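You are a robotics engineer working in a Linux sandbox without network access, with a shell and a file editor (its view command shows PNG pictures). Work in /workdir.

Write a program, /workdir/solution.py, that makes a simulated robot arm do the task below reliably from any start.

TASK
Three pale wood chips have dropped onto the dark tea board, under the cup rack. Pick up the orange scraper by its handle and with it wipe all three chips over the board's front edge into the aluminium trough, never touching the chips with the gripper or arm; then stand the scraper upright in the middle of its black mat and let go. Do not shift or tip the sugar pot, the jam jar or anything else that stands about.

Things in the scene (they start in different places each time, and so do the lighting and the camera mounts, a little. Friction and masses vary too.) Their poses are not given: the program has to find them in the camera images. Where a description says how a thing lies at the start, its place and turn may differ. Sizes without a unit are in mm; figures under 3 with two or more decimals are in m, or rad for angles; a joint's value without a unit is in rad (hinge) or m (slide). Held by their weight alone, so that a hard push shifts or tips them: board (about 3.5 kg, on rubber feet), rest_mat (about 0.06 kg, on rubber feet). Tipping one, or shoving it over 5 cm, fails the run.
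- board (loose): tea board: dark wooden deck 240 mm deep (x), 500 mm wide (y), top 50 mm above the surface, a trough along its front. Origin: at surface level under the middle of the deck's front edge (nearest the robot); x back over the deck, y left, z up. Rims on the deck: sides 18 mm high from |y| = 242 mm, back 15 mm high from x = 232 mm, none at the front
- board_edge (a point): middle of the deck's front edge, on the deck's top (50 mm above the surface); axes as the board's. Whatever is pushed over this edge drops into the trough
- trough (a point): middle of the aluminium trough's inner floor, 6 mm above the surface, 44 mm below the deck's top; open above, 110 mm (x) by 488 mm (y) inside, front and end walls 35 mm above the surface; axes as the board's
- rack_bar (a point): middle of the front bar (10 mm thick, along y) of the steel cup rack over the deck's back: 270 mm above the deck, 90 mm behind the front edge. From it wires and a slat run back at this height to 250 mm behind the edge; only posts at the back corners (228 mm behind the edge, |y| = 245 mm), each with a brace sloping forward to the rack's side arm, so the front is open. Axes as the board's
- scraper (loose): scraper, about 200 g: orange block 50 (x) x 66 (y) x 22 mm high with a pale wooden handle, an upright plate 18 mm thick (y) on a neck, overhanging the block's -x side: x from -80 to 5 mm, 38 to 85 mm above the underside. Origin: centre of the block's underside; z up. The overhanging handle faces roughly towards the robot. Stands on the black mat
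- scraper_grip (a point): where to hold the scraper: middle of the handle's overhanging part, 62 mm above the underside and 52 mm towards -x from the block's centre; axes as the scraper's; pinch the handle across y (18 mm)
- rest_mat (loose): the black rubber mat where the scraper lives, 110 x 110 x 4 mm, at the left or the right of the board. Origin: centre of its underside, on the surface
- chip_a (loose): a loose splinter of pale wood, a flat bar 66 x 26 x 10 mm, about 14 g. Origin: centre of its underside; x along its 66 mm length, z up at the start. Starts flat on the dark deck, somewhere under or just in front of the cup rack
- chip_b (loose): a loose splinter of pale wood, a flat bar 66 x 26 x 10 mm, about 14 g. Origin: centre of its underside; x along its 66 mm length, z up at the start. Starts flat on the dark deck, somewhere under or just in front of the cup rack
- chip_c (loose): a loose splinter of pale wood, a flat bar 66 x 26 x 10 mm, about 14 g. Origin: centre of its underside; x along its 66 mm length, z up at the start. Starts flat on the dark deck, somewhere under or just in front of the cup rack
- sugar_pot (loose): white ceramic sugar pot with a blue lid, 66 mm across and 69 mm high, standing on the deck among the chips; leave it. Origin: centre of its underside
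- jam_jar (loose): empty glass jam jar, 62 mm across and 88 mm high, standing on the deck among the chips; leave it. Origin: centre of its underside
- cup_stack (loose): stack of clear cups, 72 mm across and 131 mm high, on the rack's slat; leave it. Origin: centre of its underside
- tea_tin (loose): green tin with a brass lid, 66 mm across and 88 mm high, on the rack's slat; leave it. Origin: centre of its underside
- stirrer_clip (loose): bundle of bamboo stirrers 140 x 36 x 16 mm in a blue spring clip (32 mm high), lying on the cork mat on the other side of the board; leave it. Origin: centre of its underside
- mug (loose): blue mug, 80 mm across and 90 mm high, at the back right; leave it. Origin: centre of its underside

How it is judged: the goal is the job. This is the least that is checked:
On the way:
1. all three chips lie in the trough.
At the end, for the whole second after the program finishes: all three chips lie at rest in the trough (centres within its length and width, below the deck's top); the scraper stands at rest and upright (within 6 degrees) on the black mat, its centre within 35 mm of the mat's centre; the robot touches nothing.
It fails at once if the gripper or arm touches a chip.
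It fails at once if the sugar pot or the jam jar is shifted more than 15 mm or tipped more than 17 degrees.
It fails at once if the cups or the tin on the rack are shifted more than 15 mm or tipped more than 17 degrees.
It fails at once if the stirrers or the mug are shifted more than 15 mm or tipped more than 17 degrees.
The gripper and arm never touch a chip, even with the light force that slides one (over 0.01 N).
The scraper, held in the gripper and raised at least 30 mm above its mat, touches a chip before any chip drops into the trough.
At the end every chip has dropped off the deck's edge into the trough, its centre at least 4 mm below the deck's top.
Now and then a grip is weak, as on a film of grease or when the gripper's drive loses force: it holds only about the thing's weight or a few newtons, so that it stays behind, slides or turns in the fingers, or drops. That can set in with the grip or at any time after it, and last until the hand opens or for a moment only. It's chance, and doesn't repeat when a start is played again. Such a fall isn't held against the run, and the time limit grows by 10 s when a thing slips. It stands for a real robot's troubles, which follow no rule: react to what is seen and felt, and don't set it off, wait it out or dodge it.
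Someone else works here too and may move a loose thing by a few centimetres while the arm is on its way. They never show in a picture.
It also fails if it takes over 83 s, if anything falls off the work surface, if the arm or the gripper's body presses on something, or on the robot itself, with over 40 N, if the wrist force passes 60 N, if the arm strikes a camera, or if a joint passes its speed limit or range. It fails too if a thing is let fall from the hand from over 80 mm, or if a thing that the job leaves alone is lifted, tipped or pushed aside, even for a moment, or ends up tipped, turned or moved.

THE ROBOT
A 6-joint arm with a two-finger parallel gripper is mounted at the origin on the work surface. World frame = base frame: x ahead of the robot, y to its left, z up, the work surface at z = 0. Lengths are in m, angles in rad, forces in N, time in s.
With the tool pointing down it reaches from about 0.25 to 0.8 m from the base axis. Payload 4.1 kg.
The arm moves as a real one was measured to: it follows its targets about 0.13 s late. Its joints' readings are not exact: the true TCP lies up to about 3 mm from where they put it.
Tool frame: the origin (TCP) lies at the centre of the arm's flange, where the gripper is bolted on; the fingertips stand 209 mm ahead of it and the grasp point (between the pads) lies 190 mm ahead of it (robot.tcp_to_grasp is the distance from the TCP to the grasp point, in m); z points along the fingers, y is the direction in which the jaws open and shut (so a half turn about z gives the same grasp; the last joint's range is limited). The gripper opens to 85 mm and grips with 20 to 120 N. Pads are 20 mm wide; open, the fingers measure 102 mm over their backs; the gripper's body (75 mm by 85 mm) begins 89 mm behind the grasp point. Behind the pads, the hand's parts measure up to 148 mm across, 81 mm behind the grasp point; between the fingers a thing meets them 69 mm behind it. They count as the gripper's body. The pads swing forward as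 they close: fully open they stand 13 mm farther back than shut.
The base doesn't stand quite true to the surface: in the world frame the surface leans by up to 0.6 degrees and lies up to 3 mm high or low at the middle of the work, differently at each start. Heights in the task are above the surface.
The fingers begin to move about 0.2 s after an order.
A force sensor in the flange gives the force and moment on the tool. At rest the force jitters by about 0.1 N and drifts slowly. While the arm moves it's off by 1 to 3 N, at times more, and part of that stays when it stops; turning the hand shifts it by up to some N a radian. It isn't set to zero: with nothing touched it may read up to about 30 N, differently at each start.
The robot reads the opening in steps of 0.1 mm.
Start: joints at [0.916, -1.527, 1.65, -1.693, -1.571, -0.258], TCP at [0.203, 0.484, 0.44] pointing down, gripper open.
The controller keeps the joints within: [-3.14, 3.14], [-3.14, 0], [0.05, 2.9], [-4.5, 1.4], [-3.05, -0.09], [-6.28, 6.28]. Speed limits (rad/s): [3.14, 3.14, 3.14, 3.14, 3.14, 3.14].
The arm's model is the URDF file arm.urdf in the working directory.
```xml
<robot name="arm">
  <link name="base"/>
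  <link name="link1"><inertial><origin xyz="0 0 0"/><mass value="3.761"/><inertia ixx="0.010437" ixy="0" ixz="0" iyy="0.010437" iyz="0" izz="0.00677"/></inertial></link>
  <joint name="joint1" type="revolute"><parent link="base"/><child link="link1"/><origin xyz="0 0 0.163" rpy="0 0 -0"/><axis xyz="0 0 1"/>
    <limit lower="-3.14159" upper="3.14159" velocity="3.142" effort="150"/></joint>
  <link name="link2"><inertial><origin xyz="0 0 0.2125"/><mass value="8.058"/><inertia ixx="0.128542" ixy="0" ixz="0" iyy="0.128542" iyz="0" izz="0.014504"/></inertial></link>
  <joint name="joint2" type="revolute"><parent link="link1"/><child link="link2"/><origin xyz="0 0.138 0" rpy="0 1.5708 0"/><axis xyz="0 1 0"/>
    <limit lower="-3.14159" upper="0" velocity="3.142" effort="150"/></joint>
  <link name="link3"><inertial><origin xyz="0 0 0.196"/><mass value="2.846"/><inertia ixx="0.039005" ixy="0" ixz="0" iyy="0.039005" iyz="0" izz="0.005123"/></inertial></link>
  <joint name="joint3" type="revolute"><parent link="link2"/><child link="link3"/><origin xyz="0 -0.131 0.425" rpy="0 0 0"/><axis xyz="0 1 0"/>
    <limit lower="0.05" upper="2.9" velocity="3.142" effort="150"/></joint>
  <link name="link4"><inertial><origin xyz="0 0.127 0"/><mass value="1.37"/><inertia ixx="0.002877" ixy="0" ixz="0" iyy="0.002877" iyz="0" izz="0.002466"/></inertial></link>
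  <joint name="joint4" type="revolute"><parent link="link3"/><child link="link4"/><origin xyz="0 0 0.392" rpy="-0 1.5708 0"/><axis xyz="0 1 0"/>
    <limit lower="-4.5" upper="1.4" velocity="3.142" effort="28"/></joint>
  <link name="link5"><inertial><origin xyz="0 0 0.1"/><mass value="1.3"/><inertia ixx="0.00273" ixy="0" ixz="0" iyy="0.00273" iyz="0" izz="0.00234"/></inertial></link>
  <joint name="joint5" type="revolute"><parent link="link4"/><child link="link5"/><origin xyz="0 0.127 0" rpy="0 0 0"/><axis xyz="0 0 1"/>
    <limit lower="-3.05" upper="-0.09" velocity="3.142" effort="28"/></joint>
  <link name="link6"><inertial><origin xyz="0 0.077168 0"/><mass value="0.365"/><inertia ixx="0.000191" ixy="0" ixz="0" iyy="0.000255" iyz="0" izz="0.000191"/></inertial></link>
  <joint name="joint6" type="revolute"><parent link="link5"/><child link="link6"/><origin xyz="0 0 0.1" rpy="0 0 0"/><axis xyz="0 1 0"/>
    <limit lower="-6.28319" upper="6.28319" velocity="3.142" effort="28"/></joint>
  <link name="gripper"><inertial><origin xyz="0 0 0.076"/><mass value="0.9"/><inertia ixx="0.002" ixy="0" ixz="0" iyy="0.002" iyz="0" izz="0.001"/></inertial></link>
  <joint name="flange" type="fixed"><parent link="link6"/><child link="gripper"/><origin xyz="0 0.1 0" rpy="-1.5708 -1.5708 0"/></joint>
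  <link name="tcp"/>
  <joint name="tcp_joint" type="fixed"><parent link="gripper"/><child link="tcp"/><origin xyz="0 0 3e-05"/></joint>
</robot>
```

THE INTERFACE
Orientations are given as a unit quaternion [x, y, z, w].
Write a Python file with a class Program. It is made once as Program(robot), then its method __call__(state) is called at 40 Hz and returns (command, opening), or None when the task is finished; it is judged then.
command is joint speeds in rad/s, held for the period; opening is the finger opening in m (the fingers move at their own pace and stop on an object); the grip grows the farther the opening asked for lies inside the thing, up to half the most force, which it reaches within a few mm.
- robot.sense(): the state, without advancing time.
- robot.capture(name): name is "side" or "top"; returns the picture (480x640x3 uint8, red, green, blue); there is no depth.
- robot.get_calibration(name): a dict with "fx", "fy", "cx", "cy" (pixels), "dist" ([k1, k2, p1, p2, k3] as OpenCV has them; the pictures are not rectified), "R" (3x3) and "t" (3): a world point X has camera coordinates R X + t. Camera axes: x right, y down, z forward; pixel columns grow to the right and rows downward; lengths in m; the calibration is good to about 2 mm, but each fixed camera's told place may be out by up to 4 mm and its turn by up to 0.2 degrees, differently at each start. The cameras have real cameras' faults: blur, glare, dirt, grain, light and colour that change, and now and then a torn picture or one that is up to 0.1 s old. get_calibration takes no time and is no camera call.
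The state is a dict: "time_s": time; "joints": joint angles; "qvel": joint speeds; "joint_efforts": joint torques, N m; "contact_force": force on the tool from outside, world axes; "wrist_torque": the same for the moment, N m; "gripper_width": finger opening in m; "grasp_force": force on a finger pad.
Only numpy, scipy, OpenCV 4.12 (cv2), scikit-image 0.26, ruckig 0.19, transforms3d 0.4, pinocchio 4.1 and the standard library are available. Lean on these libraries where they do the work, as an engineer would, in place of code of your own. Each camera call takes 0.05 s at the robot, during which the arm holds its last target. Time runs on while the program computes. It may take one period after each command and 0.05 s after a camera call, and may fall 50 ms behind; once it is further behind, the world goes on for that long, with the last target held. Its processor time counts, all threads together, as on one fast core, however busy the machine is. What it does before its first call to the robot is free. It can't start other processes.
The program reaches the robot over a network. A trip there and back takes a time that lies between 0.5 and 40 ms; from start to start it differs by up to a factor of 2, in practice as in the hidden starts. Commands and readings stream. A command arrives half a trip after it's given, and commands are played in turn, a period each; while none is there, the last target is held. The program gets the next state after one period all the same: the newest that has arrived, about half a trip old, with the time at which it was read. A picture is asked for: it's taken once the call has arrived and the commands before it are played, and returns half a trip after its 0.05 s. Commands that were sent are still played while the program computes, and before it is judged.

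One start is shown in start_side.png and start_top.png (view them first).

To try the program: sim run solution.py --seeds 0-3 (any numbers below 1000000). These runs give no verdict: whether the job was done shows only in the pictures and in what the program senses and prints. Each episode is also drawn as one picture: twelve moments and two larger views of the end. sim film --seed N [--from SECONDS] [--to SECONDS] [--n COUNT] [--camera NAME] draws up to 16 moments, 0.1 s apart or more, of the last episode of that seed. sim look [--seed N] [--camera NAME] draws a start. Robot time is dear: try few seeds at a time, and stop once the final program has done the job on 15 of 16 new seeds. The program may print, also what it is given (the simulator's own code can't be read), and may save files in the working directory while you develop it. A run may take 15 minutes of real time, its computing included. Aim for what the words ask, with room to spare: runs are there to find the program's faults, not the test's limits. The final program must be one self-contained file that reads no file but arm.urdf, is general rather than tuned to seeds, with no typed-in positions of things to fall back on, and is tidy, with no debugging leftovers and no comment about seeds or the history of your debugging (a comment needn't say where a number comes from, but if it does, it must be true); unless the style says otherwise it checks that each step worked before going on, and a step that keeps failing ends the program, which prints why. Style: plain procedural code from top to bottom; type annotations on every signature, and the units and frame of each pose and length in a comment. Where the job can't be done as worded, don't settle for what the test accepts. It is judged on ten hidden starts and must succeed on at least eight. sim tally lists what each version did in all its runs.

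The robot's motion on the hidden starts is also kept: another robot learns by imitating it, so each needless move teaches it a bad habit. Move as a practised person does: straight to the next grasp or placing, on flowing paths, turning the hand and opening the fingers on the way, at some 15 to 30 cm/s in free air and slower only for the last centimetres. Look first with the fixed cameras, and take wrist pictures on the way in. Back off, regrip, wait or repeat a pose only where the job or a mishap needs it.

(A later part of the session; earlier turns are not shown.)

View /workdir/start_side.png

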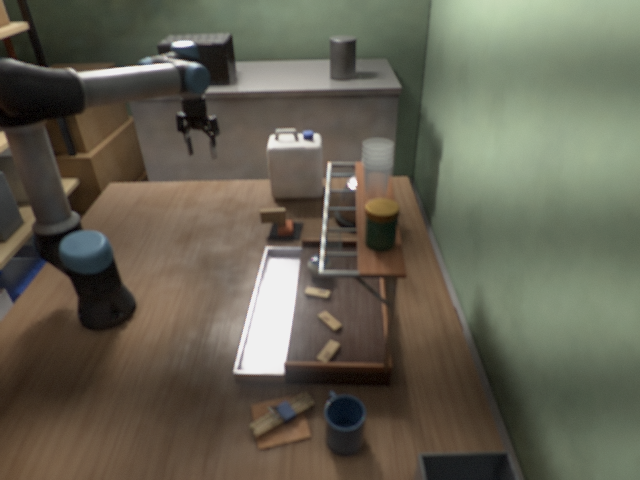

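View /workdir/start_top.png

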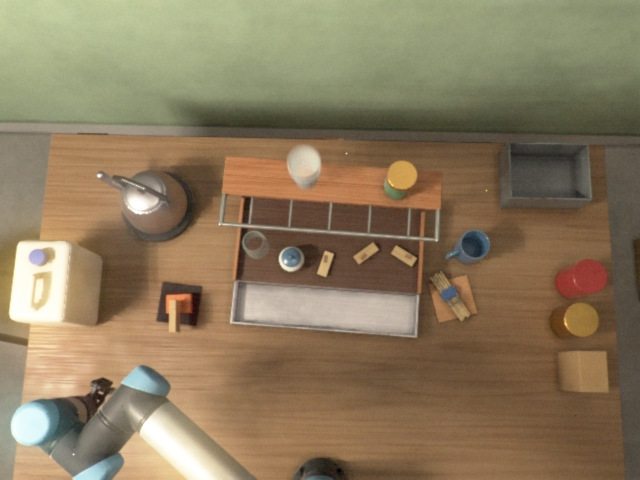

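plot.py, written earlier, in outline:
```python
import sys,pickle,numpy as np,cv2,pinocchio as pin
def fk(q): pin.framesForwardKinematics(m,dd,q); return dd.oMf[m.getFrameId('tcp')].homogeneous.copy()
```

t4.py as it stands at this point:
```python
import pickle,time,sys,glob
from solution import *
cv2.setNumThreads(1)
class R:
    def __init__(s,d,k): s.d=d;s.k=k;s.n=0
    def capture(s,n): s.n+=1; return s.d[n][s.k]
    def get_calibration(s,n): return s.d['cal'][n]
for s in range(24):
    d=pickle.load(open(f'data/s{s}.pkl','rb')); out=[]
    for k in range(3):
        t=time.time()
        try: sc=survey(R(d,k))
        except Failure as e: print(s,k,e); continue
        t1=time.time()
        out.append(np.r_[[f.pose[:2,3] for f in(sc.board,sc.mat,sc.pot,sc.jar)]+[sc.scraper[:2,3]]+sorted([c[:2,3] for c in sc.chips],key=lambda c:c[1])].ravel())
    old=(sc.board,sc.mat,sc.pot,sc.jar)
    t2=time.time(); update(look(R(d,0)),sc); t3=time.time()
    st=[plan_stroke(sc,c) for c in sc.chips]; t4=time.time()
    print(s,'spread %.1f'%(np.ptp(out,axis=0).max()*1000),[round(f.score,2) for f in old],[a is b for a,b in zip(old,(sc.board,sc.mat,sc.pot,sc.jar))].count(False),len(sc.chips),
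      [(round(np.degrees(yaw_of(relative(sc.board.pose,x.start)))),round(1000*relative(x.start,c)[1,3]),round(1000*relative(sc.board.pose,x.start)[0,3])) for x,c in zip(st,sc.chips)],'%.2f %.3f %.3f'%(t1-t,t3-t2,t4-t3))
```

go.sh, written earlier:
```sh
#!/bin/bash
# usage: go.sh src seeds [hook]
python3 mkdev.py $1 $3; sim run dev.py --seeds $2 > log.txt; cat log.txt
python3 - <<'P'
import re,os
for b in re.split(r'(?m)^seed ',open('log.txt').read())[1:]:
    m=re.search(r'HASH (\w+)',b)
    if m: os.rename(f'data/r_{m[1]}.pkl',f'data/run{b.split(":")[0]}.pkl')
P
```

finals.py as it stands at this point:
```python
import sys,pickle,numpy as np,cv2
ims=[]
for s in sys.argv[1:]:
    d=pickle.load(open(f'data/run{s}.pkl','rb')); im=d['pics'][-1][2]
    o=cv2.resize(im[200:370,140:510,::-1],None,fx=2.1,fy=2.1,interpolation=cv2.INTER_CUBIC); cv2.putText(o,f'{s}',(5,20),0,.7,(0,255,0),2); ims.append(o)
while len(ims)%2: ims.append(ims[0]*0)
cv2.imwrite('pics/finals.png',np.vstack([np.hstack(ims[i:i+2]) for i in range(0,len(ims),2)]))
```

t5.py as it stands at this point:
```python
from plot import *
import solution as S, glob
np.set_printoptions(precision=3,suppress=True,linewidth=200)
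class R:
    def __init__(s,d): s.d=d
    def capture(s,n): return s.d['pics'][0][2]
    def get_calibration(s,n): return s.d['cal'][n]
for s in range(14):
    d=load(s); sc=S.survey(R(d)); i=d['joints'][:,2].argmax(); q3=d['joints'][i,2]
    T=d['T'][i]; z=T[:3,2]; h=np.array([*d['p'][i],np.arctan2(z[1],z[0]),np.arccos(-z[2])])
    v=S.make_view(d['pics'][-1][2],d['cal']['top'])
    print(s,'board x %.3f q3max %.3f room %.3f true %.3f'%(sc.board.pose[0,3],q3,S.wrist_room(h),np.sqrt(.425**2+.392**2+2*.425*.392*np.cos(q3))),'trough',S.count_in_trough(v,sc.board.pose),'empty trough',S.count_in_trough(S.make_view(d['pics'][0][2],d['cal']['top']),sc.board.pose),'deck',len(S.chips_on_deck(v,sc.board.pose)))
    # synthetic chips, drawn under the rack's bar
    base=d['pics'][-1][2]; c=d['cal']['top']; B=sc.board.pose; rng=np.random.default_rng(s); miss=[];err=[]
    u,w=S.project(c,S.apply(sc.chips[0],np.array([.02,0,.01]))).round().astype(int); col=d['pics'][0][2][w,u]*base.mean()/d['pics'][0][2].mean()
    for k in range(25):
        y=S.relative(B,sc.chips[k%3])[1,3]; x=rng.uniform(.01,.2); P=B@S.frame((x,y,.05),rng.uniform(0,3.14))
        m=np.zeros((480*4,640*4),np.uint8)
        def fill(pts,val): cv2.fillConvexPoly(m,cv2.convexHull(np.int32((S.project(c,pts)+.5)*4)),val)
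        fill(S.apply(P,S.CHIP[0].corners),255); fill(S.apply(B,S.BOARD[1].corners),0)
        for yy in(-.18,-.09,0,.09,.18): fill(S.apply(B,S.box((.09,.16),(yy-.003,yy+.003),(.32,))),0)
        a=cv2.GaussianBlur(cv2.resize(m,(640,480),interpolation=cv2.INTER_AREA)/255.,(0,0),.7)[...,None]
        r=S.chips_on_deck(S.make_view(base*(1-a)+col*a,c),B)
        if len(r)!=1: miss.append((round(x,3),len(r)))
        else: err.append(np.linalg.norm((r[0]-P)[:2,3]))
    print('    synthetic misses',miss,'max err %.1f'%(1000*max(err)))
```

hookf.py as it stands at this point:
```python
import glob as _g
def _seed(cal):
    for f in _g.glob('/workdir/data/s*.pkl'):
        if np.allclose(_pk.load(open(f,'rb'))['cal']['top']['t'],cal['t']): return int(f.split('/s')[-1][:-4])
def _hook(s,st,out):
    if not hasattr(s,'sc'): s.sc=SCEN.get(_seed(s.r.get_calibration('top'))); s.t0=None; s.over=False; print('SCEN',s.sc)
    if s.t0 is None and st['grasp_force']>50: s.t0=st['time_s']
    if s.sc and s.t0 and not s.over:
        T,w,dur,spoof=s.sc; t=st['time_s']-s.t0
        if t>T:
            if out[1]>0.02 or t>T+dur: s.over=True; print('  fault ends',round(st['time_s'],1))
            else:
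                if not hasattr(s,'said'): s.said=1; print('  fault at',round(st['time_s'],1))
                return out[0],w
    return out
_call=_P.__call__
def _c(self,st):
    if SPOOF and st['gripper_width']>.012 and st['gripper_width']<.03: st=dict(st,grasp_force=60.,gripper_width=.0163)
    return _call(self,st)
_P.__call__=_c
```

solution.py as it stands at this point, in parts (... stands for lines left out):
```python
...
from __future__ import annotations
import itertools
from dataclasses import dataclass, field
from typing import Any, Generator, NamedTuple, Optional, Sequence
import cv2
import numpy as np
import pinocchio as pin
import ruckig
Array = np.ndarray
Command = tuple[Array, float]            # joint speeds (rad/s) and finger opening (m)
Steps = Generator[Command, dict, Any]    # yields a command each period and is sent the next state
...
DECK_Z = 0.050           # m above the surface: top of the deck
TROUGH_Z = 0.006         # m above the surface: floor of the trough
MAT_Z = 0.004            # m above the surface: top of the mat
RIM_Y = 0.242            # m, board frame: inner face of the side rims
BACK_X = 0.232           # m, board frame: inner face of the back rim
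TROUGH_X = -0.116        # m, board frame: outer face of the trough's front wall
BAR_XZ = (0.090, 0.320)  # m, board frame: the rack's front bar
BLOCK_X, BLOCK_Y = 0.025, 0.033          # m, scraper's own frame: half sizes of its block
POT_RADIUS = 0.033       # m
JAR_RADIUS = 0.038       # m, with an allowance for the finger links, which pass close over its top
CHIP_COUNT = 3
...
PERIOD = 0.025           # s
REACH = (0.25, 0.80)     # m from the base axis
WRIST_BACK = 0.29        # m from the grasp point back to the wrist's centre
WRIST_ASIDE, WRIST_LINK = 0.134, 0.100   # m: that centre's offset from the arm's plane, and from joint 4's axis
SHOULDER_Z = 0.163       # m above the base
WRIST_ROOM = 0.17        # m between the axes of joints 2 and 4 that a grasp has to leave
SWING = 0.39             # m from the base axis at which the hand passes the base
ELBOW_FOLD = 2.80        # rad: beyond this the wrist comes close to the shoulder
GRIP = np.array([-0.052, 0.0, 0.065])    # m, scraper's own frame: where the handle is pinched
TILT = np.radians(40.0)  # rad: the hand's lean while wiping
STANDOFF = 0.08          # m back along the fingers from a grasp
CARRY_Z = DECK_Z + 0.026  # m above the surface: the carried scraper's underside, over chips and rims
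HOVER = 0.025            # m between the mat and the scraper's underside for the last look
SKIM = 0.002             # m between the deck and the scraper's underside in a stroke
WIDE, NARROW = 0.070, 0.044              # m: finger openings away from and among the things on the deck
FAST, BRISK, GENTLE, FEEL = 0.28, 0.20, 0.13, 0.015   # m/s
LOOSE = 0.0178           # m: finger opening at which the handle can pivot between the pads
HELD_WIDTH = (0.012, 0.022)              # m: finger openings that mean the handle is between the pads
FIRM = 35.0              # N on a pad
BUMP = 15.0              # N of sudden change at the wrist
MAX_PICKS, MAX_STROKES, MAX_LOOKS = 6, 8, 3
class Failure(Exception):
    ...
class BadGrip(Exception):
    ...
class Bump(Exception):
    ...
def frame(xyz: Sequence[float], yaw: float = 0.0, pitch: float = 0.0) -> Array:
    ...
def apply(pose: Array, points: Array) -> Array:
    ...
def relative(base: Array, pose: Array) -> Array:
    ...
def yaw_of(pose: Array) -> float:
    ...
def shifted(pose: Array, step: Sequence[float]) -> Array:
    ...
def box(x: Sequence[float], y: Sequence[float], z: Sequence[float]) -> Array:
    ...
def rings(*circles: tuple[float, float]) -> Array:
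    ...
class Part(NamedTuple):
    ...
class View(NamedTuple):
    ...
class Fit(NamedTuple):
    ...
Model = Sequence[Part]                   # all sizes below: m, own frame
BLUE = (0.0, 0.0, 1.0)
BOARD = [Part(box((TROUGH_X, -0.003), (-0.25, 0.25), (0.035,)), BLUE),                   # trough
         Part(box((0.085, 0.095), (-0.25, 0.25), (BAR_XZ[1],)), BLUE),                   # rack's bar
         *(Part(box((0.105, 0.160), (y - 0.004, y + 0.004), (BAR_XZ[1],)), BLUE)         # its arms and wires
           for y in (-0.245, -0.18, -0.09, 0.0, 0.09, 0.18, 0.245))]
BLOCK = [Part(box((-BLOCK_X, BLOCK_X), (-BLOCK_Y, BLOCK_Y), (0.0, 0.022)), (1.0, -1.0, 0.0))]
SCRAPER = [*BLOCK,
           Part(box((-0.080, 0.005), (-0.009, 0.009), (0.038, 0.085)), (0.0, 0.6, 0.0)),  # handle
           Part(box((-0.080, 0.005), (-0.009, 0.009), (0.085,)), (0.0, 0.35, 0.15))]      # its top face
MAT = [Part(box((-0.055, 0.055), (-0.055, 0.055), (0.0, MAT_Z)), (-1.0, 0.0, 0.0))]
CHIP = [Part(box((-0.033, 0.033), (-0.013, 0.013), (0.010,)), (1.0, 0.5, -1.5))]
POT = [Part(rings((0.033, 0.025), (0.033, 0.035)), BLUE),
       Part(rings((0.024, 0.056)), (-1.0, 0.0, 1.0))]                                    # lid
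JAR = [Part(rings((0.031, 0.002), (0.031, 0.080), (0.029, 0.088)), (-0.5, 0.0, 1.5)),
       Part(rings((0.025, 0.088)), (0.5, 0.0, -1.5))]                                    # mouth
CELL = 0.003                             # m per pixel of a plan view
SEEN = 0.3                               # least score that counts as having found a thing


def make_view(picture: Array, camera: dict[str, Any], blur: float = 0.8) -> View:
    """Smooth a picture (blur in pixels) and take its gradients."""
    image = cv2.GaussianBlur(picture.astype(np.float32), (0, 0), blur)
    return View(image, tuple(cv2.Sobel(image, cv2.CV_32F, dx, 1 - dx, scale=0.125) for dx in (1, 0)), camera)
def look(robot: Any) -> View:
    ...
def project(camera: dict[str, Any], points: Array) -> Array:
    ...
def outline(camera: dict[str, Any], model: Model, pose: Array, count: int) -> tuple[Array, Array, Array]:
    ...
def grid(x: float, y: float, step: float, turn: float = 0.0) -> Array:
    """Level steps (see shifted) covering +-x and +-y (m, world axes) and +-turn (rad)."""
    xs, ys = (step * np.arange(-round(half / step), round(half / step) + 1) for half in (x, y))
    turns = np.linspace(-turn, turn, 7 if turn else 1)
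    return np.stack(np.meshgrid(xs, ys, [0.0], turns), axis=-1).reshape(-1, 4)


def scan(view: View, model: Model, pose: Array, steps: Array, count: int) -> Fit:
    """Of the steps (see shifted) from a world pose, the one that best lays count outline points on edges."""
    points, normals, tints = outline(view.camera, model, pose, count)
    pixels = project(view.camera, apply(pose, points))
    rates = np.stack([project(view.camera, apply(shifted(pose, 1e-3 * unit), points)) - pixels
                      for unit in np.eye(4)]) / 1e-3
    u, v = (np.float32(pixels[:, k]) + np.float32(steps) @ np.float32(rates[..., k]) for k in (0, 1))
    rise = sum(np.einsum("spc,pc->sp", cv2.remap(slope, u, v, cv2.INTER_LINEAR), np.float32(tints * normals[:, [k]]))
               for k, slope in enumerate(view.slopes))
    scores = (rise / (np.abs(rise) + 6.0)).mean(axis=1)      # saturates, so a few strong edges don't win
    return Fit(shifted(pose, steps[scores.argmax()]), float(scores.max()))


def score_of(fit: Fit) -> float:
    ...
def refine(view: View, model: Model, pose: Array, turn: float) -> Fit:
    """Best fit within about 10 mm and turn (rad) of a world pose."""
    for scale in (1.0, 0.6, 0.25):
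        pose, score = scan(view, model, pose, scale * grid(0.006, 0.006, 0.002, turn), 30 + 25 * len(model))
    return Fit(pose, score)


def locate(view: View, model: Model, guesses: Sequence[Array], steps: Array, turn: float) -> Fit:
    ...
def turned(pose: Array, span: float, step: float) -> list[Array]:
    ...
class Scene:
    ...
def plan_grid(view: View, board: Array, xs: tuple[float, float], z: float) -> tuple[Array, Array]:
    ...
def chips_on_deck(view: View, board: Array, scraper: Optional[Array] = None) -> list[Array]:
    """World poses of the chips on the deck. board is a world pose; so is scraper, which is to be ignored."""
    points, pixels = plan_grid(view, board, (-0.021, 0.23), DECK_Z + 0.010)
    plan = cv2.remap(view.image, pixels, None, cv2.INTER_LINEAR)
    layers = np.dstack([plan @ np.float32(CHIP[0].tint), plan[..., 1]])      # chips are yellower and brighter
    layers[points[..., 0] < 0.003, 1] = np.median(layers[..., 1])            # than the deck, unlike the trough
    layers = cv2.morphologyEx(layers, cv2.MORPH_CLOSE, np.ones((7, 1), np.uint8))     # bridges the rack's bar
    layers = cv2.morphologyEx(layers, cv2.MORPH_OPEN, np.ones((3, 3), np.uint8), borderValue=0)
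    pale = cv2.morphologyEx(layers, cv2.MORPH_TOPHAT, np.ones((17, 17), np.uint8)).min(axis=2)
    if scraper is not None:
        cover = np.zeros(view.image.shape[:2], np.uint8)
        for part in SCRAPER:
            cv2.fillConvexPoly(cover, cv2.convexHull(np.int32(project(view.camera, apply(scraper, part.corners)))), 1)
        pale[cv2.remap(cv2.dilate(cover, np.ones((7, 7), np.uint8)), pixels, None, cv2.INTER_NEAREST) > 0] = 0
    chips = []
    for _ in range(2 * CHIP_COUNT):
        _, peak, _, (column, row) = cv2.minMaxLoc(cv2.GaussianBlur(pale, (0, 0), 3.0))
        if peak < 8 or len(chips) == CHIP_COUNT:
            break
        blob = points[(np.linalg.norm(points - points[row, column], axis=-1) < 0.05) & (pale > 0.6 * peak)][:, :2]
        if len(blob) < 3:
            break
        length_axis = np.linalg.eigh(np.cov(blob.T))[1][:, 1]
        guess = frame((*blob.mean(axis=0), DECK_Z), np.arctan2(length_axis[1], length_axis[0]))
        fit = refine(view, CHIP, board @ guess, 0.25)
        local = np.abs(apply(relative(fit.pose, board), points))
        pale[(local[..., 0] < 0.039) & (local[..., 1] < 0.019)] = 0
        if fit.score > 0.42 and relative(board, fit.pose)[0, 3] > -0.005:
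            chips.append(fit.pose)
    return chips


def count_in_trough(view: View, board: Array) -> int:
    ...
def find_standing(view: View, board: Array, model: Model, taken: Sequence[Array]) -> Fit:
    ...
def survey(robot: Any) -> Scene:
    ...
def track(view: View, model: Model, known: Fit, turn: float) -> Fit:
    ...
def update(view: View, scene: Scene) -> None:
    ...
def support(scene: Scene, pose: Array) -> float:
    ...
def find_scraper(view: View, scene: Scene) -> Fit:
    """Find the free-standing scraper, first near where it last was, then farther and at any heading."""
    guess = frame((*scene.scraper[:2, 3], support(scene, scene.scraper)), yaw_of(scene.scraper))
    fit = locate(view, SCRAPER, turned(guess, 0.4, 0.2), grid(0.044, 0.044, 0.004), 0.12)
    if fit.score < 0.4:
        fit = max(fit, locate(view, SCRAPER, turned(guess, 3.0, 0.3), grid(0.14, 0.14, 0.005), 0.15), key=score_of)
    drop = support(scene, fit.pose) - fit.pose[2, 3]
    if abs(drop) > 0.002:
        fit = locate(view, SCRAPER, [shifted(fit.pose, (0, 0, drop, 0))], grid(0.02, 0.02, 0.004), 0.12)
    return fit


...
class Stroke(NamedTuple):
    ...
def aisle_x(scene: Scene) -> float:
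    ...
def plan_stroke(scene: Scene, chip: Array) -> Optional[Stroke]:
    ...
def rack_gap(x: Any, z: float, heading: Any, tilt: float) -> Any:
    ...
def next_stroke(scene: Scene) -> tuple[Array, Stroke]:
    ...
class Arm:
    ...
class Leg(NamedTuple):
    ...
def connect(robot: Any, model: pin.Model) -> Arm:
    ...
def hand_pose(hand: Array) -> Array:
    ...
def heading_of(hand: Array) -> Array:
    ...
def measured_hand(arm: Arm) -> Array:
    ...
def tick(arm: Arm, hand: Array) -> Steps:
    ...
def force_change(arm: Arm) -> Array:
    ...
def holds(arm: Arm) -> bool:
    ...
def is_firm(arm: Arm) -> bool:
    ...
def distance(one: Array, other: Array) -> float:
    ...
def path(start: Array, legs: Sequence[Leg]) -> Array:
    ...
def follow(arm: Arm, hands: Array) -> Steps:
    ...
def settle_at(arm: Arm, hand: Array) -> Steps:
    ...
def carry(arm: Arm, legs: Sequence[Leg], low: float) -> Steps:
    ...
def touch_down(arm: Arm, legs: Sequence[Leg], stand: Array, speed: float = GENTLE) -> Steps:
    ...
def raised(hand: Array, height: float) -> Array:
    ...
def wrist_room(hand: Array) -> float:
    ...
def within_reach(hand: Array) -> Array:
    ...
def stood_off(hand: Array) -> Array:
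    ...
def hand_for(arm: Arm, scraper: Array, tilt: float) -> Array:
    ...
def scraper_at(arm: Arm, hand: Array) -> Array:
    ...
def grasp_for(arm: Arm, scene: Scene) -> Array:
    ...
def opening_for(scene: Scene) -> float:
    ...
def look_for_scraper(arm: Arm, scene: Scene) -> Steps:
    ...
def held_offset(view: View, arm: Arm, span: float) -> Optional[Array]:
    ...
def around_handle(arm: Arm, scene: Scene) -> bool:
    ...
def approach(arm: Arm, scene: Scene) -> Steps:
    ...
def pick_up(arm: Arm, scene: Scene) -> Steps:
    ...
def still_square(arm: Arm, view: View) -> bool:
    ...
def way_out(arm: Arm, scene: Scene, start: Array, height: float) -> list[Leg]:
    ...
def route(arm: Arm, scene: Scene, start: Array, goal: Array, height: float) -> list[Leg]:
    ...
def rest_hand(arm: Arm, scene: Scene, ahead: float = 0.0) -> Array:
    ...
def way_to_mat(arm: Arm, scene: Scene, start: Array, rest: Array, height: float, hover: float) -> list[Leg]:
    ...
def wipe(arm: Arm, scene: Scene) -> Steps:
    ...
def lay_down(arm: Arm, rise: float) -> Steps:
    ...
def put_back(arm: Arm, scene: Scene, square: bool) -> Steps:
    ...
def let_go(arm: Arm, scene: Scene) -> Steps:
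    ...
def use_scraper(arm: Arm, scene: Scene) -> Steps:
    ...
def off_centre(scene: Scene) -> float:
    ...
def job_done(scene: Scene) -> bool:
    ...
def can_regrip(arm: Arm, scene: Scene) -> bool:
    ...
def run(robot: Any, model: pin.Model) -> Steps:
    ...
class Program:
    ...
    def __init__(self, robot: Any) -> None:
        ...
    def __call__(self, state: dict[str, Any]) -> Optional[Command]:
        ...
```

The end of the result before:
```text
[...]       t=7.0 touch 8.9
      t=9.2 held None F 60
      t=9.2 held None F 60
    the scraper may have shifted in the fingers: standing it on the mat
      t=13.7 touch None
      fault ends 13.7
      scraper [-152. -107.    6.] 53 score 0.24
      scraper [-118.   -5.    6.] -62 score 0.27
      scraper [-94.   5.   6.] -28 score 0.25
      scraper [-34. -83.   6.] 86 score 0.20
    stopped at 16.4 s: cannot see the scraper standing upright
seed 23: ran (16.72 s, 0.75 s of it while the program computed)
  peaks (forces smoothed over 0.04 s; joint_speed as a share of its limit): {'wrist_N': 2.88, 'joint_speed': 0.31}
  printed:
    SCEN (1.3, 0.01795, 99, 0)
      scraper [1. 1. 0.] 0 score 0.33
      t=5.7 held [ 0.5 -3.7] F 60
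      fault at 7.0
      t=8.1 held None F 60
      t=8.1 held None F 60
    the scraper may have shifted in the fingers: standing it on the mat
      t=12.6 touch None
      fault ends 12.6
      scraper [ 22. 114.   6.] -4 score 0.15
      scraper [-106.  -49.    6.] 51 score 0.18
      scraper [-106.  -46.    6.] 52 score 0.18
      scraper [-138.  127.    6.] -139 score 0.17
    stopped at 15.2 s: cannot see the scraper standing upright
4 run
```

```bash
cd /workdir; cat > t7.py <<'E'
import pickle,sys
import solution as S
from solution import *
cv2.setNumThreads(1)
class R:
    def __init__(s,d,im): s.d=d;s.im=im
    def capture(s,n): return s.im
    def get_calibration(s,n): return s.d['cal'][n]
rng=np.random.default_rng(0)
def smear(im,uv,a):
    Y,X=np.mgrid[:480,:640]; m=(a*np.exp(-((X-uv[0])**2+(Y-uv[1])**2)/(2*32**2)))[...,None]
    f=im.astype(np.float32); nz=np.std(f[400:440,380:500]-cv2.GaussianBlur(f,(0,0),1.5)[400:440,380:500])
    return np.clip(f*(1-m)+m*f.mean()*1.0+m*cv2.GaussianBlur(rng.normal(0,2*nz,f.shape),(0,0),.6),0,255).astype(np.uint8)
for a in (.65,.78):
  st={}
  for s in range(0,23,2):
    d=pickle.load(open(f'data/s{s}.pkl','rb')); c=d['cal']['top']; im=d['top'][1]
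    ref=survey(R(d,im))
    for name,P,M in(('scraper',ref.scraper,SCRAPER),('chip',ref.chips[s%3],CHIP),('jar',ref.jar.pose,JAR)):
        h=smear(im,project(c,P[:3,3]),a); score=refine(make_view(h,c),M,P,0).score
        try:
            sc=survey(R(d,h)); e=max([np.linalg.norm((x-y)[:2,3]) for x,y in((sc.scraper,ref.scraper),(sc.jar.pose,ref.jar.pose),(sc.pot.pose,ref.pot.pose),(sc.board.pose,ref.board.pose))]+[min(np.linalg.norm((x-y)[:2,3]) for y in sc.chips) for x in ref.chips]); r='%d'%(e*1000)
        except Failure as e: r='FAIL'
        st.setdefault(name,[]).append('%.2f/%s'%(score,r))
  for k in st: print(a,k,*st[k])
E
OMP_NUM_THREADS=1 python3 t7.py
python3 - <<'E'
import pickle,numpy as np
import solution as S
d=pickle.load(open('data/s23.pkl','rb')); d2=pickle.load(open('data/s13.pkl','rb'))
for d,p in((d,(.499,-.396)),(d2,(.536,-.376))):
  for off in((.014,.018,.022),(.04,.03,0),(.13,0,0)):
    u,v=S.project(d['cal']['top'],np.array([*p,0])+off).round().astype(int); print(d['top'][0][v-1:v+2,u-1:u+2].mean((0,1)).round(),end=' ')
  print()
E
```

```text
0.65 scraper 0.36/0 0.37/0 0.37/0 0.40/0 0.34/0 0.41/0 0.29/FAIL 0.34/0 0.42/0 0.34/0 0.34/1 0.33/0
0.65 chip 0.46/0 0.44/0 0.42/0 0.48/0 0.43/0 0.51/0 0.46/0 0.35/FAIL 0.39/FAIL 0.43/1 0.42/0 0.35/FAIL
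0.65 jar 0.28/FAIL 0.35/0 0.31/0 0.38/0 0.40/0 0.37/0 0.27/FAIL 0.39/1 0.32/0 0.40/0 0.37/0 0.35/1
0.78 scraper 0.30/FAIL 0.31/1 0.30/FAIL 0.32/1 0.27/FAIL 0.34/1 0.24/FAIL 0.27/FAIL 0.34/0 0.26/FAIL 0.28/FAIL 0.27/FAIL
0.78 chip 0.36/FAIL 0.36/FAIL 0.33/FAIL 0.39/FAIL 0.32/FAIL 0.40/FAIL 0.33/FAIL 0.24/FAIL 0.30/FAIL 0.33/FAIL 0.32/FAIL 0.25/FAIL
0.78 jar 0.22/FAIL 0.26/FAIL 0.26/FAIL 0.35/0 0.31/0 0.29/FAIL 0.24/FAIL 0.31/184 0.26/FAIL 0.31/330 0.33/0 0.31/1
[134.  92.  74.] [90. 74. 64.] [123.  92.  62.] 
[164.  97.  63.] [43. 37. 35.] [95. 72. 53.]
```

```bash
cd /workdir; cp solution.py v2.py; python3 - <<'E'
s=open('solution.py').read()
i=s.index('    rise = sum(np.einsum'); j=s.index('    return Fit(shifted(pose, steps[scores')
s=s[:i]+'''    du, dv = (np.einsum("spc,pc->sp", cv2.remap(slope, u, v, cv2.INTER_LINEAR), np.float32(tints))
              for slope in view.slopes)
    rise = du * np.float32(normals[:, 0]) + dv * np.float32(normals[:, 1])
    scores = (rise / (np.sqrt(du * du + dv * dv) + soft)).mean(axis=1)
'''+s[j:]
s=s.replace('''def scan(view: View, model: Model, pose: Array, steps: Array, count: int) -> Fit:
    """Of the steps (see shifted) from a world pose, the one that best lays count outline points on edges."""''','''def scan(view: View, model: Model, pose: Array, steps: Array, count: int, soft: float = 1.5) -> Fit:
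    """Of the steps (see shifted) from a world pose, the one that best lays count outline points on edges.
    Edges much steeper than soft (grey levels per pixel) count by their direction alone, whatever the light."""''')
s=s.replace('''    for scale in (1.0, 0.6, 0.25):
        pose, score = scan(view, model, pose, scale * grid(0.006, 0.006, 0.002, turn), 30 + 25 * len(model))
    return Fit(pose, score)''','''    count = 30 + 25 * len(model)
    for scale in (1.0, 0.6, 0.25):
        pose = scan(view, model, pose, scale * grid(0.006, 0.006, 0.002, turn), count, soft=6.0).pose
    return scan(view, model, pose, np.zeros((1, 4)), count)''')
open('solution.py','w').write(s)
E
OMP_NUM_THREADS=1 python3 t7.py &
cat > t8.py <<'E'
import pickle,numpy as np,solution as S
from solution import *
class R:
    def __init__(s,d): s.d=d
    def capture(s,n): return s.d['pics'][0][2]
    def get_calibration(s,n): return s.d['cal'][n]
_r=S.refine; rec=[]
def refine2(v,m,p,t):
    f=_r(v,m,p,t)
    if m is S.CHIP: rec.append(f)
    return f
S.refine=refine2
T=[];F=[];J=[];JF=[];SF=[];ST=[]
for s in range(24):
    d=pickle.load(open(f'data/run{s}.pkl','rb')); sc=survey(R(d)); c=d['cal']['top']
    for k in (0,1,-1):
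        v=make_view(d['pics'][k][2],c); rec.clear(); chips_on_deck(v,sc.board.pose)
        for f in rec: (T if min(np.linalg.norm((f.pose-o)[:2,3]) for o in sc.chips)<.01 else F).append((round(f.score,2),s,k,(relative(sc.board.pose,f.pose)[:2,3]*1000).round().tolist()))
    v=make_view(d['pics'][0][2],c)
    J.append(round(sc.jar.score,2)); JF.append(round(find_standing(v,sc.board.pose,JAR,[*sc.chips,sc.pot.pose,sc.jar.pose]).score,2))
    ST.append(round(_r(v,SCRAPER,sc.scraper,0).score,2))
    v=make_view(d['pics'][-1][2],c); sc.scraper=sc.board.pose@frame((-.05,0,0)); SF.append(round(find_scraper(v,sc).score,2))
print('true chips',sorted(T)[:4]);print('false',len(F),sorted(F)[-8:]);print('jar',sorted(J),'\n',sorted(JF));print('scraper',sorted(ST),'\n',sorted(SF))
E
OMP_NUM_THREADS=1 python3 t8.py; wait
```

```text
true chips [(0.8, 14, 0, [92.0, -198.0]), (0.81, 11, 0, [66.0, -196.0]), (0.81, 11, 0, [94.0, 95.0]), (0.82, 5, 0, [67.0, -189.0])]
false 39 [(0.38, 13, -1, [50.0, 214.0]), (0.41, 14, -1, [11.0, 92.0]), (0.41, 16, -1, [22.0, 153.0]), (0.42, 16, -1, [115.0, 237.0]), (0.45, 16, -1, [25.0, 204.0]), (0.58, 6, -1, [136.0, 117.0]), (0.58, 9, -1, [26.0, 62.0]), (0.6, 11, -1, [12.0, 186.0])]
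jar [0.68, 0.71, 0.72, 0.73, 0.73, 0.74, 0.74, 0.75, 0.76, 0.76, 0.76, 0.77, 0.78, 0.79, 0.79, 0.8, 0.8, 0.8, 0.81, 0.81, 0.81, 0.81, 0.81, 0.82] 
 [0.3, 0.33, 0.33, 0.34, 0.34, 0.35, 0.35, 0.35, 0.36, 0.36, 0.36, 0.36, 0.37, 0.37, 0.37, 0.37, 0.37, 0.39, 0.39, 0.41, 0.41, 0.42, 0.43, 0.45]
scraper [0.61, 0.63, 0.64, 0.64, 0.65, 0.69, 0.69, 0.7, 0.7, 0.7, 0.7, 0.71, 0.72, 0.74, 0.75, 0.76, 0.77, 0.78, 0.78, 0.8, 0.81, 0.82, 0.82, 0.84] 
 [0.3, 0.31, 0.31, 0.31, 0.32, 0.32, 0.33, 0.33, 0.33, 0.34, 0.34, 0.34, 0.34, 0.35, 0.35, 0.35, 0.36, 0.36, 0.37, 0.38, 0.41, 0.43, 0.74, 0.82]
0.65 scraper 0.62/0 0.61/0 0.64/0 0.64/0 0.57/0 0.68/0 0.52/2 0.58/0 0.69/0 0.57/0 0.61/0 0.58/0
0.65 chip 0.75/0 0.73/0 0.72/0 0.76/0 0.73/0 0.78/0 0.75/0 0.65/0 0.68/102 0.71/0 0.72/0 0.66/0
0.65 jar 0.55/0 0.61/0 0.55/0 0.60/0 0.68/0 0.63/0 0.50/0 0.67/0 0.58/0 0.67/0 0.62/0 0.60/0
0.78 scraper 0.56/0 0.56/1 0.57/0 0.57/1 0.51/0 0.61/1 0.47/3 0.51/0 0.63/0 0.49/0 0.54/0 0.52/0
0.78 chip 0.67/0 0.65/0 0.64/1 0.68/0 0.63/0 0.70/0 0.64/1 0.52/FAIL 0.60/101 0.62/1 0.62/2 0.55/FAIL
0.78 jar 0.47/1 0.51/0 0.50/0 0.61/1 0.57/0 0.51/0 0.48/0 0.57/0 0.49/101 0.55/0 0.61/0 0.58/0
```

```bash
cd /workdir; python3 - <<'E'
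s=open('solution.py').read()
def rep(a,b):
    global s
    assert s.count(a)==1,a
    s=s.replace(a,b)
rep("SEEN = 0.3  ","SEEN = 0.45 ")
rep("        if fit.score > 0.42 and relative","        bright = scan(view, BRIGHT_CHIP, fit.pose, np.zeros((1, 4)), 50).score > 0.25\n        if fit.score > SEEN and bright and relative")
rep("POT = [Part","BRIGHT_CHIP = [Part(CHIP[0].corners, (0.0, 1.0, 0.0))]\nPOT = [Part")
rep('''    if fit.score < 0.4:
        fit = max(fit, locate(view, SCRAPER, turned(guess, 3.0, 0.3), grid(0.14, 0.14, 0.005), 0.15), key=score_of)
''','''    if fit.score < SEEN + 0.1:
        farther = locate(view, SCRAPER, turned(guess, 3.0, 0.3), grid(0.14, 0.14, 0.005), 0.15)
        fit = farther if farther.score > fit.score + 0.05 else fit
''')
rep("if peak < 8 or","if peak < 6 or")
open('solution.py','w').write(s)
t=open('t8.py').read()
t=t.replace("rec.clear(); chips_on_deck(v,sc.board.pose)","rec[:]=[Fit(p,_r(v,CHIP,p,0).score) for p in chips_on_deck(v,sc.board.pose)]")
open('t8.py','w').write(t)
E
cat > t9.py <<'E'
from plot import *
import solution as S
class R:
    def __init__(s,d): s.d=d
    def capture(s,n): return s.d['pics'][0][2]
    def get_calibration(s,n): return s.d['cal'][n]
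rng=np.random.default_rng(1); bad=0;n=0
for s in range(24):
    d=load(s); sc=S.survey(R(d)); c=d['cal']['top']; out=[]; fm=0
    for t,_,im in d['pics'][1:]:
        i=min(np.searchsorted(d['t'],t)+1,len(d['t'])-1); v=S.make_view(im,c); z=d['T'][i,:3,2]
        P=S.frame(d['p'][i],np.arctan2(z[1],z[0]))@S.frame(-S.GRIP)
        if .012<d['gripper_width'][i]<.022: out.append('%.2f'%S.locate(v,S.BLOCK,[P],S.grid(.021,.021,.003),0).score)
        else: sc.scraper=P@S.frame((.05,0,0)); out.append('[%.2f]'%S.find_scraper(v,sc).score)
        for m,f,tn in((S.BOARD,sc.board,.1),(S.MAT,sc.mat,.35),(S.POT,sc.pot,0),(S.JAR,sc.jar,0)):
            r=S.track(v,m,f,tn)
            if np.linalg.norm((r.pose-f.pose)[:2,3])>.005: out.append('JUMP%d'%len(m))
            if t==d['pics'][3][0]:
                a=rng.uniform(0,6.28);q=rng.uniform(.01,.04); g=S.Fit(S.shifted(f.pose,(q*np.cos(a),q*np.sin(a),0,rng.uniform(-.5,.5)*tn)),f.score)
                e=np.linalg.norm((S.track(v,m,g,tn).pose-f.pose)[:2,3]); n+=1
                if e>.004: out.append('LOST%d:%d'%(len(m),e*1000))
    print(s,*out)
E
export OMP_NUM_THREADS=1; python3 t7.py > a.txt & python3 t8.py > b.txt & python3 t5.py | grep synth > c.txt & python3 t9.py; wait; cat a.txt b.txt c.txt;  python3 t4.py | awk '{printf "%s:%s/%s/%s ",$1,$3,$9,$(NF-1)}'
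```

```text
0 [0.75] 0.80 0.41 0.41 [0.46] [0.64] 0.79 0.81 0.83 0.81 0.82 [0.78]
1 [0.84] 0.83 0.84 [0.67] 0.58 [0.67] 0.60 [0.69] 0.62 0.85 0.85 0.85 0.83 [0.85]
2 [0.70] 0.82 [0.66] 0.83 0.26 0.27 [0.44] [0.45] [0.62] 0.78 [0.61] 0.78 0.83 0.83 0.82 0.80 [0.67]
3 [0.82] 0.83 [0.82] 0.83 0.82 0.83 0.81 0.83 [0.79]
4 [0.78] 0.79 0.81 [0.75] [0.77] 0.82 0.82 0.82 0.82 [0.79]
5 [0.78] 0.81 0.84 0.85 0.83 0.83 [0.73]
6 [0.70] 0.79 0.81 0.82 0.82 0.81 [0.68]
7 [0.80] 0.81 0.81 0.81 0.81 0.83 [0.77]
8 [0.69] 0.80 0.83 0.83 0.82 0.82 [0.74]
9 [0.64] 0.61 0.73 0.74 0.78 0.75 [0.73]
10 [0.82] 0.84 0.83 0.82 0.83 0.83 [0.78]
11 [0.71] 0.78 [0.66] [0.71] 0.78 0.75 0.82 0.81 0.63 [0.66]
12 [0.67] 0.83 [0.65] 0.83 0.79 0.80 0.79 0.80 [0.67]
13 [0.78] 0.82 0.81 0.81 0.80 0.81 [0.80]
14 [0.71] 0.81 0.85 LOST1:10 0.84 0.81 0.83 [0.68]
15 [0.71] 0.82 0.81 0.82 0.83 0.81 [0.67]
16 [0.81] 0.80 [0.70] [0.72] 0.83 0.80 0.83 0.83 0.82 [0.77]
17 [0.74] 0.80 0.84 [0.74] 0.79 0.84 0.83 0.85 0.85 0.81 [0.71]
18 [0.70] 0.62 [0.70] LOST1:4 0.76 0.74 0.78 0.79 0.74 [0.68]
19 [0.65] 0.78 0.81 0.82 0.82 [0.61] 0.78 0.77 [0.66]
20 [0.74] 0.81 0.09 LOST1:10 0.02 [0.41] [0.46] JUMP1 [0.60] 0.78 0.82 0.83 0.84 0.82 [0.74]
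21 [0.63] 0.77 0.81 0.03 0.05 [0.37] [0.44] [0.44] [0.45]
22 [0.72] 0.82 0.73 0.07 0.06 [0.38] [0.43] [0.44] [0.65]
23 [0.61] 0.69 0.35 0.35 [0.31] [0.34] [0.35] [0.31]
0.65 scraper 0.62/0 0.61/0 0.64/0 0.64/0 0.57/0 0.68/0 0.52/2 0.58/0 0.69/0 0.57/0 0.61/0 0.58/0
0.65 chip 0.75/0 0.73/0 0.72/0 0.76/0 0.73/0 0.78/0 0.75/0 0.65/0 0.68/0 0.71/0 0.72/0 0.66/0
0.65 jar 0.55/0 0.61/0 0.55/0 0.60/0 0.68/0 0.63/0 0.50/0 0.67/0 0.58/0 0.67/0 0.62/0 0.60/0
0.78 scraper 0.56/0 0.56/1 0.57/0 0.57/1 0.51/0 0.61/1 0.47/3 0.51/0 0.63/0 0.49/0 0.54/0 0.52/0
0.78 chip 0.67/0 0.65/0 0.64/1 0.68/0 0.63/0 0.70/0 0.64/1 0.52/FAIL 0.60/101 0.62/1 0.62/2 0.55/FAIL
0.78 jar 0.47/1 0.51/0 0.50/0 0.61/1 0.57/0 0.51/0 0.48/0 0.57/0 0.49/1 0.55/0 0.61/0 0.58/0
true chips [(0.51, 9, -1, [51.0, 3.0]), (0.8, 14, 0, [92.0, -198.0]), (0.81, 11, 0, [66.0, -196.0]), (0.81, 11, 0, [94.0, 95.0])]
false 2 [(0.57, 5, -1, [7.0, 194.0]), (0.59, 9, -1, [26.0, 62.0])]
jar [0.68, 0.71, 0.72, 0.73, 0.73, 0.74, 0.74, 0.75, 0.76, 0.76, 0.76, 0.77, 0.78, 0.79, 0.79, 0.8, 0.8, 0.8, 0.81, 0.81, 0.81, 0.81, 0.81, 0.82] 
 [0.3, 0.33, 0.33, 0.34, 0.34, 0.35, 0.35, 0.35, 0.36, 0.36, 0.36, 0.36, 0.37, 0.37, 0.37, 0.37, 0.37, 0.39, 0.39, 0.41, 0.41, 0.42, 0.43, 0.45]
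scraper [0.61, 0.63, 0.64, 0.64, 0.65, 0.69, 0.69, 0.7, 0.7, 0.7, 0.7, 0.71, 0.72, 0.74, 0.75, 0.76, 0.77, 0.78, 0.78, 0.8, 0.81, 0.82, 0.82, 0.84] 
 [0.28, 0.29, 0.3, 0.3, 0.31, 0.32, 0.32, 0.33, 0.33, 0.33, 0.33, 0.33, 0.34, 0.34, 0.35, 0.35, 0.36, 0.36, 0.37, 0.38, 0.41, 0.43, 0.74, 0.82]
    synthetic misses [] max err 5.7
    synthetic misses [(0.17, 0)] max err 12.0
    synthetic misses [] max err 6.1
    synthetic misses [] max err 5.4
    synthetic misses [] max err 13.6
0:0.5/3/0.078 1:0.5/3/0.066 2:0.5/3/0.064 3:0.4/3/0.079 4:0.5/3/0.094 5:0.5/3/0.101 6:0.7/3/0.076 7:0.5/3/0.059 8:0.5/3/0.078 9:1.2/3/0.073 10:0.5/3/0.087 11:4.4/3/0.100 12:0.5/3/0.081 13:0.9/3/0.068 14:0.7/3/0.088 15:0.7/3/0.087 16:0.7/3/0.088 17:0.5/3/0.083 18:1.7/3/0.088 19:0.5/3/0.092 20:0.7/3/0.089 21:0.5/3/0.072 22:0.6/3/0.064 23:0.5/3/0.094 
Traceback (most recent call last):
  File "/workdir/t5.py", line 26, in <module>
    print('    synthetic misses',miss,'max err %.1f'%(1000*max(err)))
                                                           ~~~^^^^^
ValueError: max() iterable argument is empty
```

```bash
cd /workdir; cat > t10.py <<'E'
import pickle,numpy as np,cv2
src=open('solution.py').read().replace("        if fit.score > SEEN and bright and","        REC.append((fit,peak,scan(view, BRIGHT_CHIP, fit.pose, np.zeros((1, 4)), 50).score,pale0[(local[...,0]<.03)&(local[...,1]<.01)]))\n        if fit.score > SEEN and bright and").replace("    chips = []\n","    chips = []; pale0=pale.copy()\n")
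open('tmp_s.py','w').write(src+"\nREC=[]\n")
from tmp_s import *
class R:
    def __init__(s,d): s.d=d
    def capture(s,n): return s.d['pics'][0][2]
    def get_calibration(s,n): return s.d['cal'][n]
rng=np.random.default_rng(0)
exec(open('t7.py').read().split('rng=np.random.default_rng(0)')[1].split('for a in')[0])
T=[];F=[]
for s in range(24):
    d=pickle.load(open(f'data/run{s}.pkl','rb')); sc=survey(R(d)); c=d['cal']['top']
    ims=[(k,p[2]) for k,p in enumerate(d['pics'])]+[('sm',smear(d['pics'][0][2],project(c,sc.chips[s%3][:3,3]),.65))]
    for k,im in ims:
        v=make_view(im,c); REC.clear(); chips_on_deck(v,sc.board.pose)
        for f,p,b,ins in REC:
            xy=(relative(sc.board.pose,f.pose)[:2,3]*1000).round().tolist()
            e=(round(f.score,2),round(p),round(b,2),round(float(np.percentile(ins,25))) if len(ins) else -1,s,k,xy)
            if min(np.linalg.norm((f.pose-o)[:2,3]) for o in sc.chips)<.005: T.append(e)
            elif f.score>.42 and b>.2 and xy[0]>-5: F.append(e)
for e in sorted(T,key=lambda e:e[1])[:10]: print('T',e)
for e in sorted(F): print('F',e)
E
python3 t10.py
```

```text
T (0.67, 9, 0.82, 9, 5, 'sm', [55.0, 4.0])
T (0.43, 10, 0.33, 8, 9, 6, [59.0, -1.0])
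T (0.58, 10, 0.85, 9, 11, 'sm', [95.0, 96.0])
T (0.68, 11, 0.82, 11, 22, 'sm', [71.0, -94.0])
T (0.71, 12, 0.81, 12, 13, 'sm', [57.0, -5.0])
T (0.65, 12, 0.8, 9, 16, 'sm', [72.0, -96.0])
T (0.73, 12, 0.84, 13, 23, 'sm', [78.0, 199.0])
T (0.72, 13, 0.86, 11, 17, 'sm', [91.0, -99.0])
T (0.71, 13, 0.8, 14, 19, 'sm', [60.0, -191.0])
T (0.72, 14, 0.83, 14, 8, 'sm', [60.0, -199.0])
F (0.43, 7, 0.26, 7, 4, 5, [33.0, 203.0])
F (0.43, 8, 0.27, 9, 11, 8, [50.0, 191.0])
F (0.44, 8, 0.47, 8, 11, 10, [100.0, -201.0])
F (0.44, 13, 0.56, 5, 13, 'sm', [49.0, 214.0])
F (0.44, 13, 0.6, 4, 13, 6, [49.0, 214.0])
F (0.45, 9, 0.31, 4, 11, 7, [51.0, 191.0])
F (0.45, 10, 0.27, 9, 16, 10, [25.0, 204.0])
F (0.47, 12, 0.33, 10, 16, 9, [18.0, 196.0])
F (0.48, 6, 0.23, 0, 13, 7, [5.0, 149.0])
F (0.5, 7, 0.32, 4, 9, 7, [51.0, 3.0])
F (0.51, 8, 0.31, 6, 9, 6, [11.0, 76.0])
F (0.55, 12, 0.36, 8, 16, 8, [26.0, 192.0])
F (0.57, 8, 0.28, 0, 5, 7, [7.0, 194.0])
F (0.57, 8, 0.31, 0, 5, 6, [7.0, 194.0])
F (0.58, 10, 0.38, 8, 9, 7, [26.0, 62.0])
F (0.63, 45, 0.35, 36, 17, 4, [116.0, 119.0])
F (0.66, 62, 0.39, 34, 1, 7, [109.0, -206.0])
F (0.66, 62, 0.47, 33, 1, 6, [95.0, -201.0])
F (0.66, 63, 0.46, 33, 1, 4, [96.0, -202.0])
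F (0.66, 63, 0.46, 34, 1, 8, [95.0, -200.0])
F (0.67, 63, 0.37, 34, 1, 5, [110.0, -207.0])
F (0.69, 60, 0.41, 29, 1, 9, [110.0, -205.0])
F (0.7, 52, 0.46, 42, 17, 5, [111.0, 120.0])
F (0.89, 61, 0.93, 62, 1, 10, [66.0, -201.0])
F (0.89, 62, 0.93, 64, 1, 11, [66.0, -201.0])
F (0.89, 63, 0.93, 65, 1, 12, [65.0, -201.0])
```

```bash
cd /workdir; python3 - <<'E'
s=open('solution.py').read()
def between(a,b,new):
    global s
    i=s.index(a); j=s.index(b,i); s=s[:i]+new+s[j:]
between("        bright = scan(","            chips.append",'''        bright = scan(view, BRIGHT_CHIP, fit.pose, np.zeros((1, 4)), 50)
        needed = SEEN if peak > 20 else 0.6                  # a faint blob has to show a fuller outline
        if (fit.score + bright.score) / 2 > needed and relative(board, fit.pose)[0, 3] > -0.005:
''')
open('solution.py','w').write(s)
t=open('t5.py').read().replace("for s in range(14):","for s in range(6,18):").replace("max(err)","max(err+[0])");open('t5.py','w').write(t)
h=open('hookf.py').read()
h=h.replace("if out[1]>0.02 or t>T+dur:","s.z=getattr(s,'z',0)+1 if st['grasp_force']==0 else 0\n            if out[1]>0.02 or t>T+dur or s.z>2:")
open('hookf.py','w').write(h)
E
export OMP_NUM_THREADS=1; python3 t7.py | grep chip > a.txt & python3 t8.py > b.txt & python3 t5.py | grep synth > c.txt ; wait; cat a.txt; head -2 b.txt; cat c.txt
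(cat hook0.py hookf.py; echo "SPOOF=True; SCEN={20:(.2,.0179,99,0),21:(4.2,.0179,99,0),22:(2.5,.0179,99,0),23:(1.3,.0179,99,0)}") > h1.py; ./go.sh solution.py 20-23 h1.py | grep -v "HASH\|drawn"
```

```text
0.65 chip 0.75/0 0.73/0 0.72/0 0.76/0 0.73/0 0.78/0 0.75/0 0.65/0 0.68/0 0.71/0 0.72/0 0.66/0
0.78 chip 0.67/0 0.65/0 0.64/1 0.68/0 0.63/0 0.70/0 0.64/1 0.52/FAIL 0.60/FAIL 0.62/1 0.62/2 0.55/FAIL
true chips [(0.8, 14, 0, [92.0, -198.0]), (0.81, 11, 0, [66.0, -196.0]), (0.81, 11, 0, [94.0, 95.0]), (0.82, 5, 0, [67.0, -189.0])]
false 0 []
    synthetic misses [] max err 3.7
    synthetic misses [] max err 5.1
    synthetic misses [] max err 6.5
    synthetic misses [] max err 2.3
    synthetic misses [] max err 2.8
    synthetic misses [] max err 2.5
    synthetic misses [] max err 15.4
    synthetic misses [(0.15, 0)] max err 3.1
    synthetic misses [] max err 14.6
    synthetic misses [] max err 2.1
    synthetic misses [] max err 7.0
    synthetic misses [] max err 2.5
seed 20: ran (28.67 s, 1.33 s of it while the program computed)
  peaks (forces smoothed over 0.04 s; joint_speed as a share of its limit): {'wrist_N': 3.49, 'joint_speed': 0.49}
  printed:
    SCEN (0.2, 0.0179, 99, 0)
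      scraper [0. 0. 0.] -1 score 0.74
      t=3.5 held [-2.3 -5.2] F 60
      fault at 3.8
      fault ends 4.3
    the scraper slipped out of the fingers: taking the scraper again
      scraper [-41.  35. -76.] -13 score 0.41
      scraper [-41.  35. -76.] -13 score 0.41
      scraper [-136.   80.  -76.] -180 score 0.48
      scraper [-51. -47.   0.] 121 score 0.38
      scraper [  6. -95.   0.] 194 score 0.40
      scraper [  44. -137.    0.] 273 score 0.50
    the scraper slipped out of the fingers: taking the scraper again
      scraper [-50. 135.  -0.] -270 score 0.53
      scraper [  6. -92.   0.] 193 score 0.37
      scraper [  5. -93.   0.] 192 score 0.43
      scraper [25. 27.  0.] 327 score 0.39
    stopped at 27.1 s: cannot see the scraper standing upright
seed 21: ran (41.78 s, 0.56 s of it while the program computed)
  peaks (forces smoothed over 0.04 s; joint_speed as a share of its limit): {'wrist_N': 8.27, 'joint_speed': 0.3}
  printed:
    SCEN (4.2, 0.0179, 99, 0)
      scraper [ 1. -0.  0.] 0 score 0.63
      t=3.9 held [0.5 8.5] F 60
      t=5.9 held [-3.5  0.7] F 60
      t=7.7 touch 0.2
      fault at 8.1
      t=10.0 held None F 60
      t=10.0 held None F 60
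    the scraper may have shifted in the fingers: standing it on the mat
      t=12.9 touch 45.0
      fault ends 14.4
      scraper [-28.  -7. -19.] -25 score 0.51
      scraper [-21.  10.   0.] 15 score 0.58
      scraper [1. 0. 0.] 5 score 0.54
      t=18.2 held [0. 0.] F 60
      t=20.9 held [-8.   1.3] F 60
      t=20.9 held [-8. -1.] F 60
    the scraper may have shifted in the fingers: standing it on the mat
      t=24.9 touch 5.7
      scraper [-4. -2. -6.] 2 score 0.67
      t=26.0 held [-1.3 -0.7] F 60
      t=28.6 held [-2.  3.] F 60
      t=30.3 touch 1.4
      t=32.2 held [-0.5  2.3] F 60
      t=34.1 touch 1.1
      t=38.2 held [ 1.7 -1.3] F 60
      t=39.2 touch 1.8
      scraper [ 1. -1. -2.] 1 score 0.66
    finished: deck clear, 3 chips made out in the trough, scraper 2 mm from the middle of its mat
seed 22: ran (38.47 s, 0.39 s of it while the program computed)
  peaks (forces smoothed over 0.04 s; joint_speed as a share of its limit): {'wrist_N': 7.84, 'joint_speed': 0.47}
  printed:
    SCEN (2.5, 0.0179, 99, 0)
      scraper [-1. -1.  0.] -1 score 0.71
      t=3.5 held [ 0.7 -0.7] F 60
      t=5.2 held [-4.2  3. ] F 60
      fault at 6.2
      t=6.6 touch 9.7
      fault ends 8.3
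    the scraper slipped out of the fingers: taking the scraper again
      scraper [-38. 113. -76.] 22 score 0.80
      scraper [-1. -0.  0.] 0 score 0.80
    the scraper slipped out of the fingers: taking the scraper again
      scraper [ -8.  -3. -77.] 1 score 0.81
      scraper [0. 0. 0.] 0 score 0.83
      t=20.2 touch 1.0
      scraper [-1. -1. -1.] 1 score 0.74
      scraper [-1. -1.  0.] 0 score 0.80
      t=23.1 held [ 1.5 -0.5] F 60
      t=25.5 held [-3.  6.] F 60
      t=27.3 touch 1.3
      t=29.4 held [-0.5  5.3] F 60
      t=31.1 touch 1.6
      t=34.9 held [ 1.7 -1.3] F 60
      t=35.9 touch 3.1
      scraper [-1. -1. -3.] 1 score 0.66
    finished: deck clear, 3 chips made out in the trough, scraper 1 mm from the middle of its mat
seed 23: ran (35.85 s, 0.47 s of it while the program computed)
  peaks (forces smoothed over 0.04 s; joint_speed as a share of its limit): {'wrist_N': 9.73, 'joint_speed': 0.33}
  printed:
    SCEN (1.3, 0.0179, 99, 0)
      scraper [1. 0. 0.] 0 score 0.61
      t=5.6 held [ 0.7 -3.7] F 60
      fault at 7.0
      t=8.0 held None F 60
      t=8.0 held None F 60
    the scraper may have shifted in the fingers: standing it on the mat
      t=10.6 touch 48.2
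      fault ends 12.0
      scraper [-55.   4. -22.] 3 score 0.27
      scraper [-47.   3. -22.] -1 score 0.59
      scraper [-1.  1.  0.] 1 score 0.70
      t=15.5 held [ 0.5 -1.5] F 60
      t=17.9 held [ 1.2 -3. ] F 60
      t=19.9 touch -1.2
      t=22.1 held [ 0. -3.] F 60
      t=24.1 touch 0.1
      t=26.3 held [ 0.5 -2.3] F 60
      t=28.2 touch 0.3
      t=32.3 held [-4.3  1.3] F 60
      t=33.3 touch 3.4
      scraper [ 1.  1. -3.] 0 score 0.59
    finished: deck clear, 3 chips made out in the trough, scraper 1 mm from the middle of its mat
4 run
```

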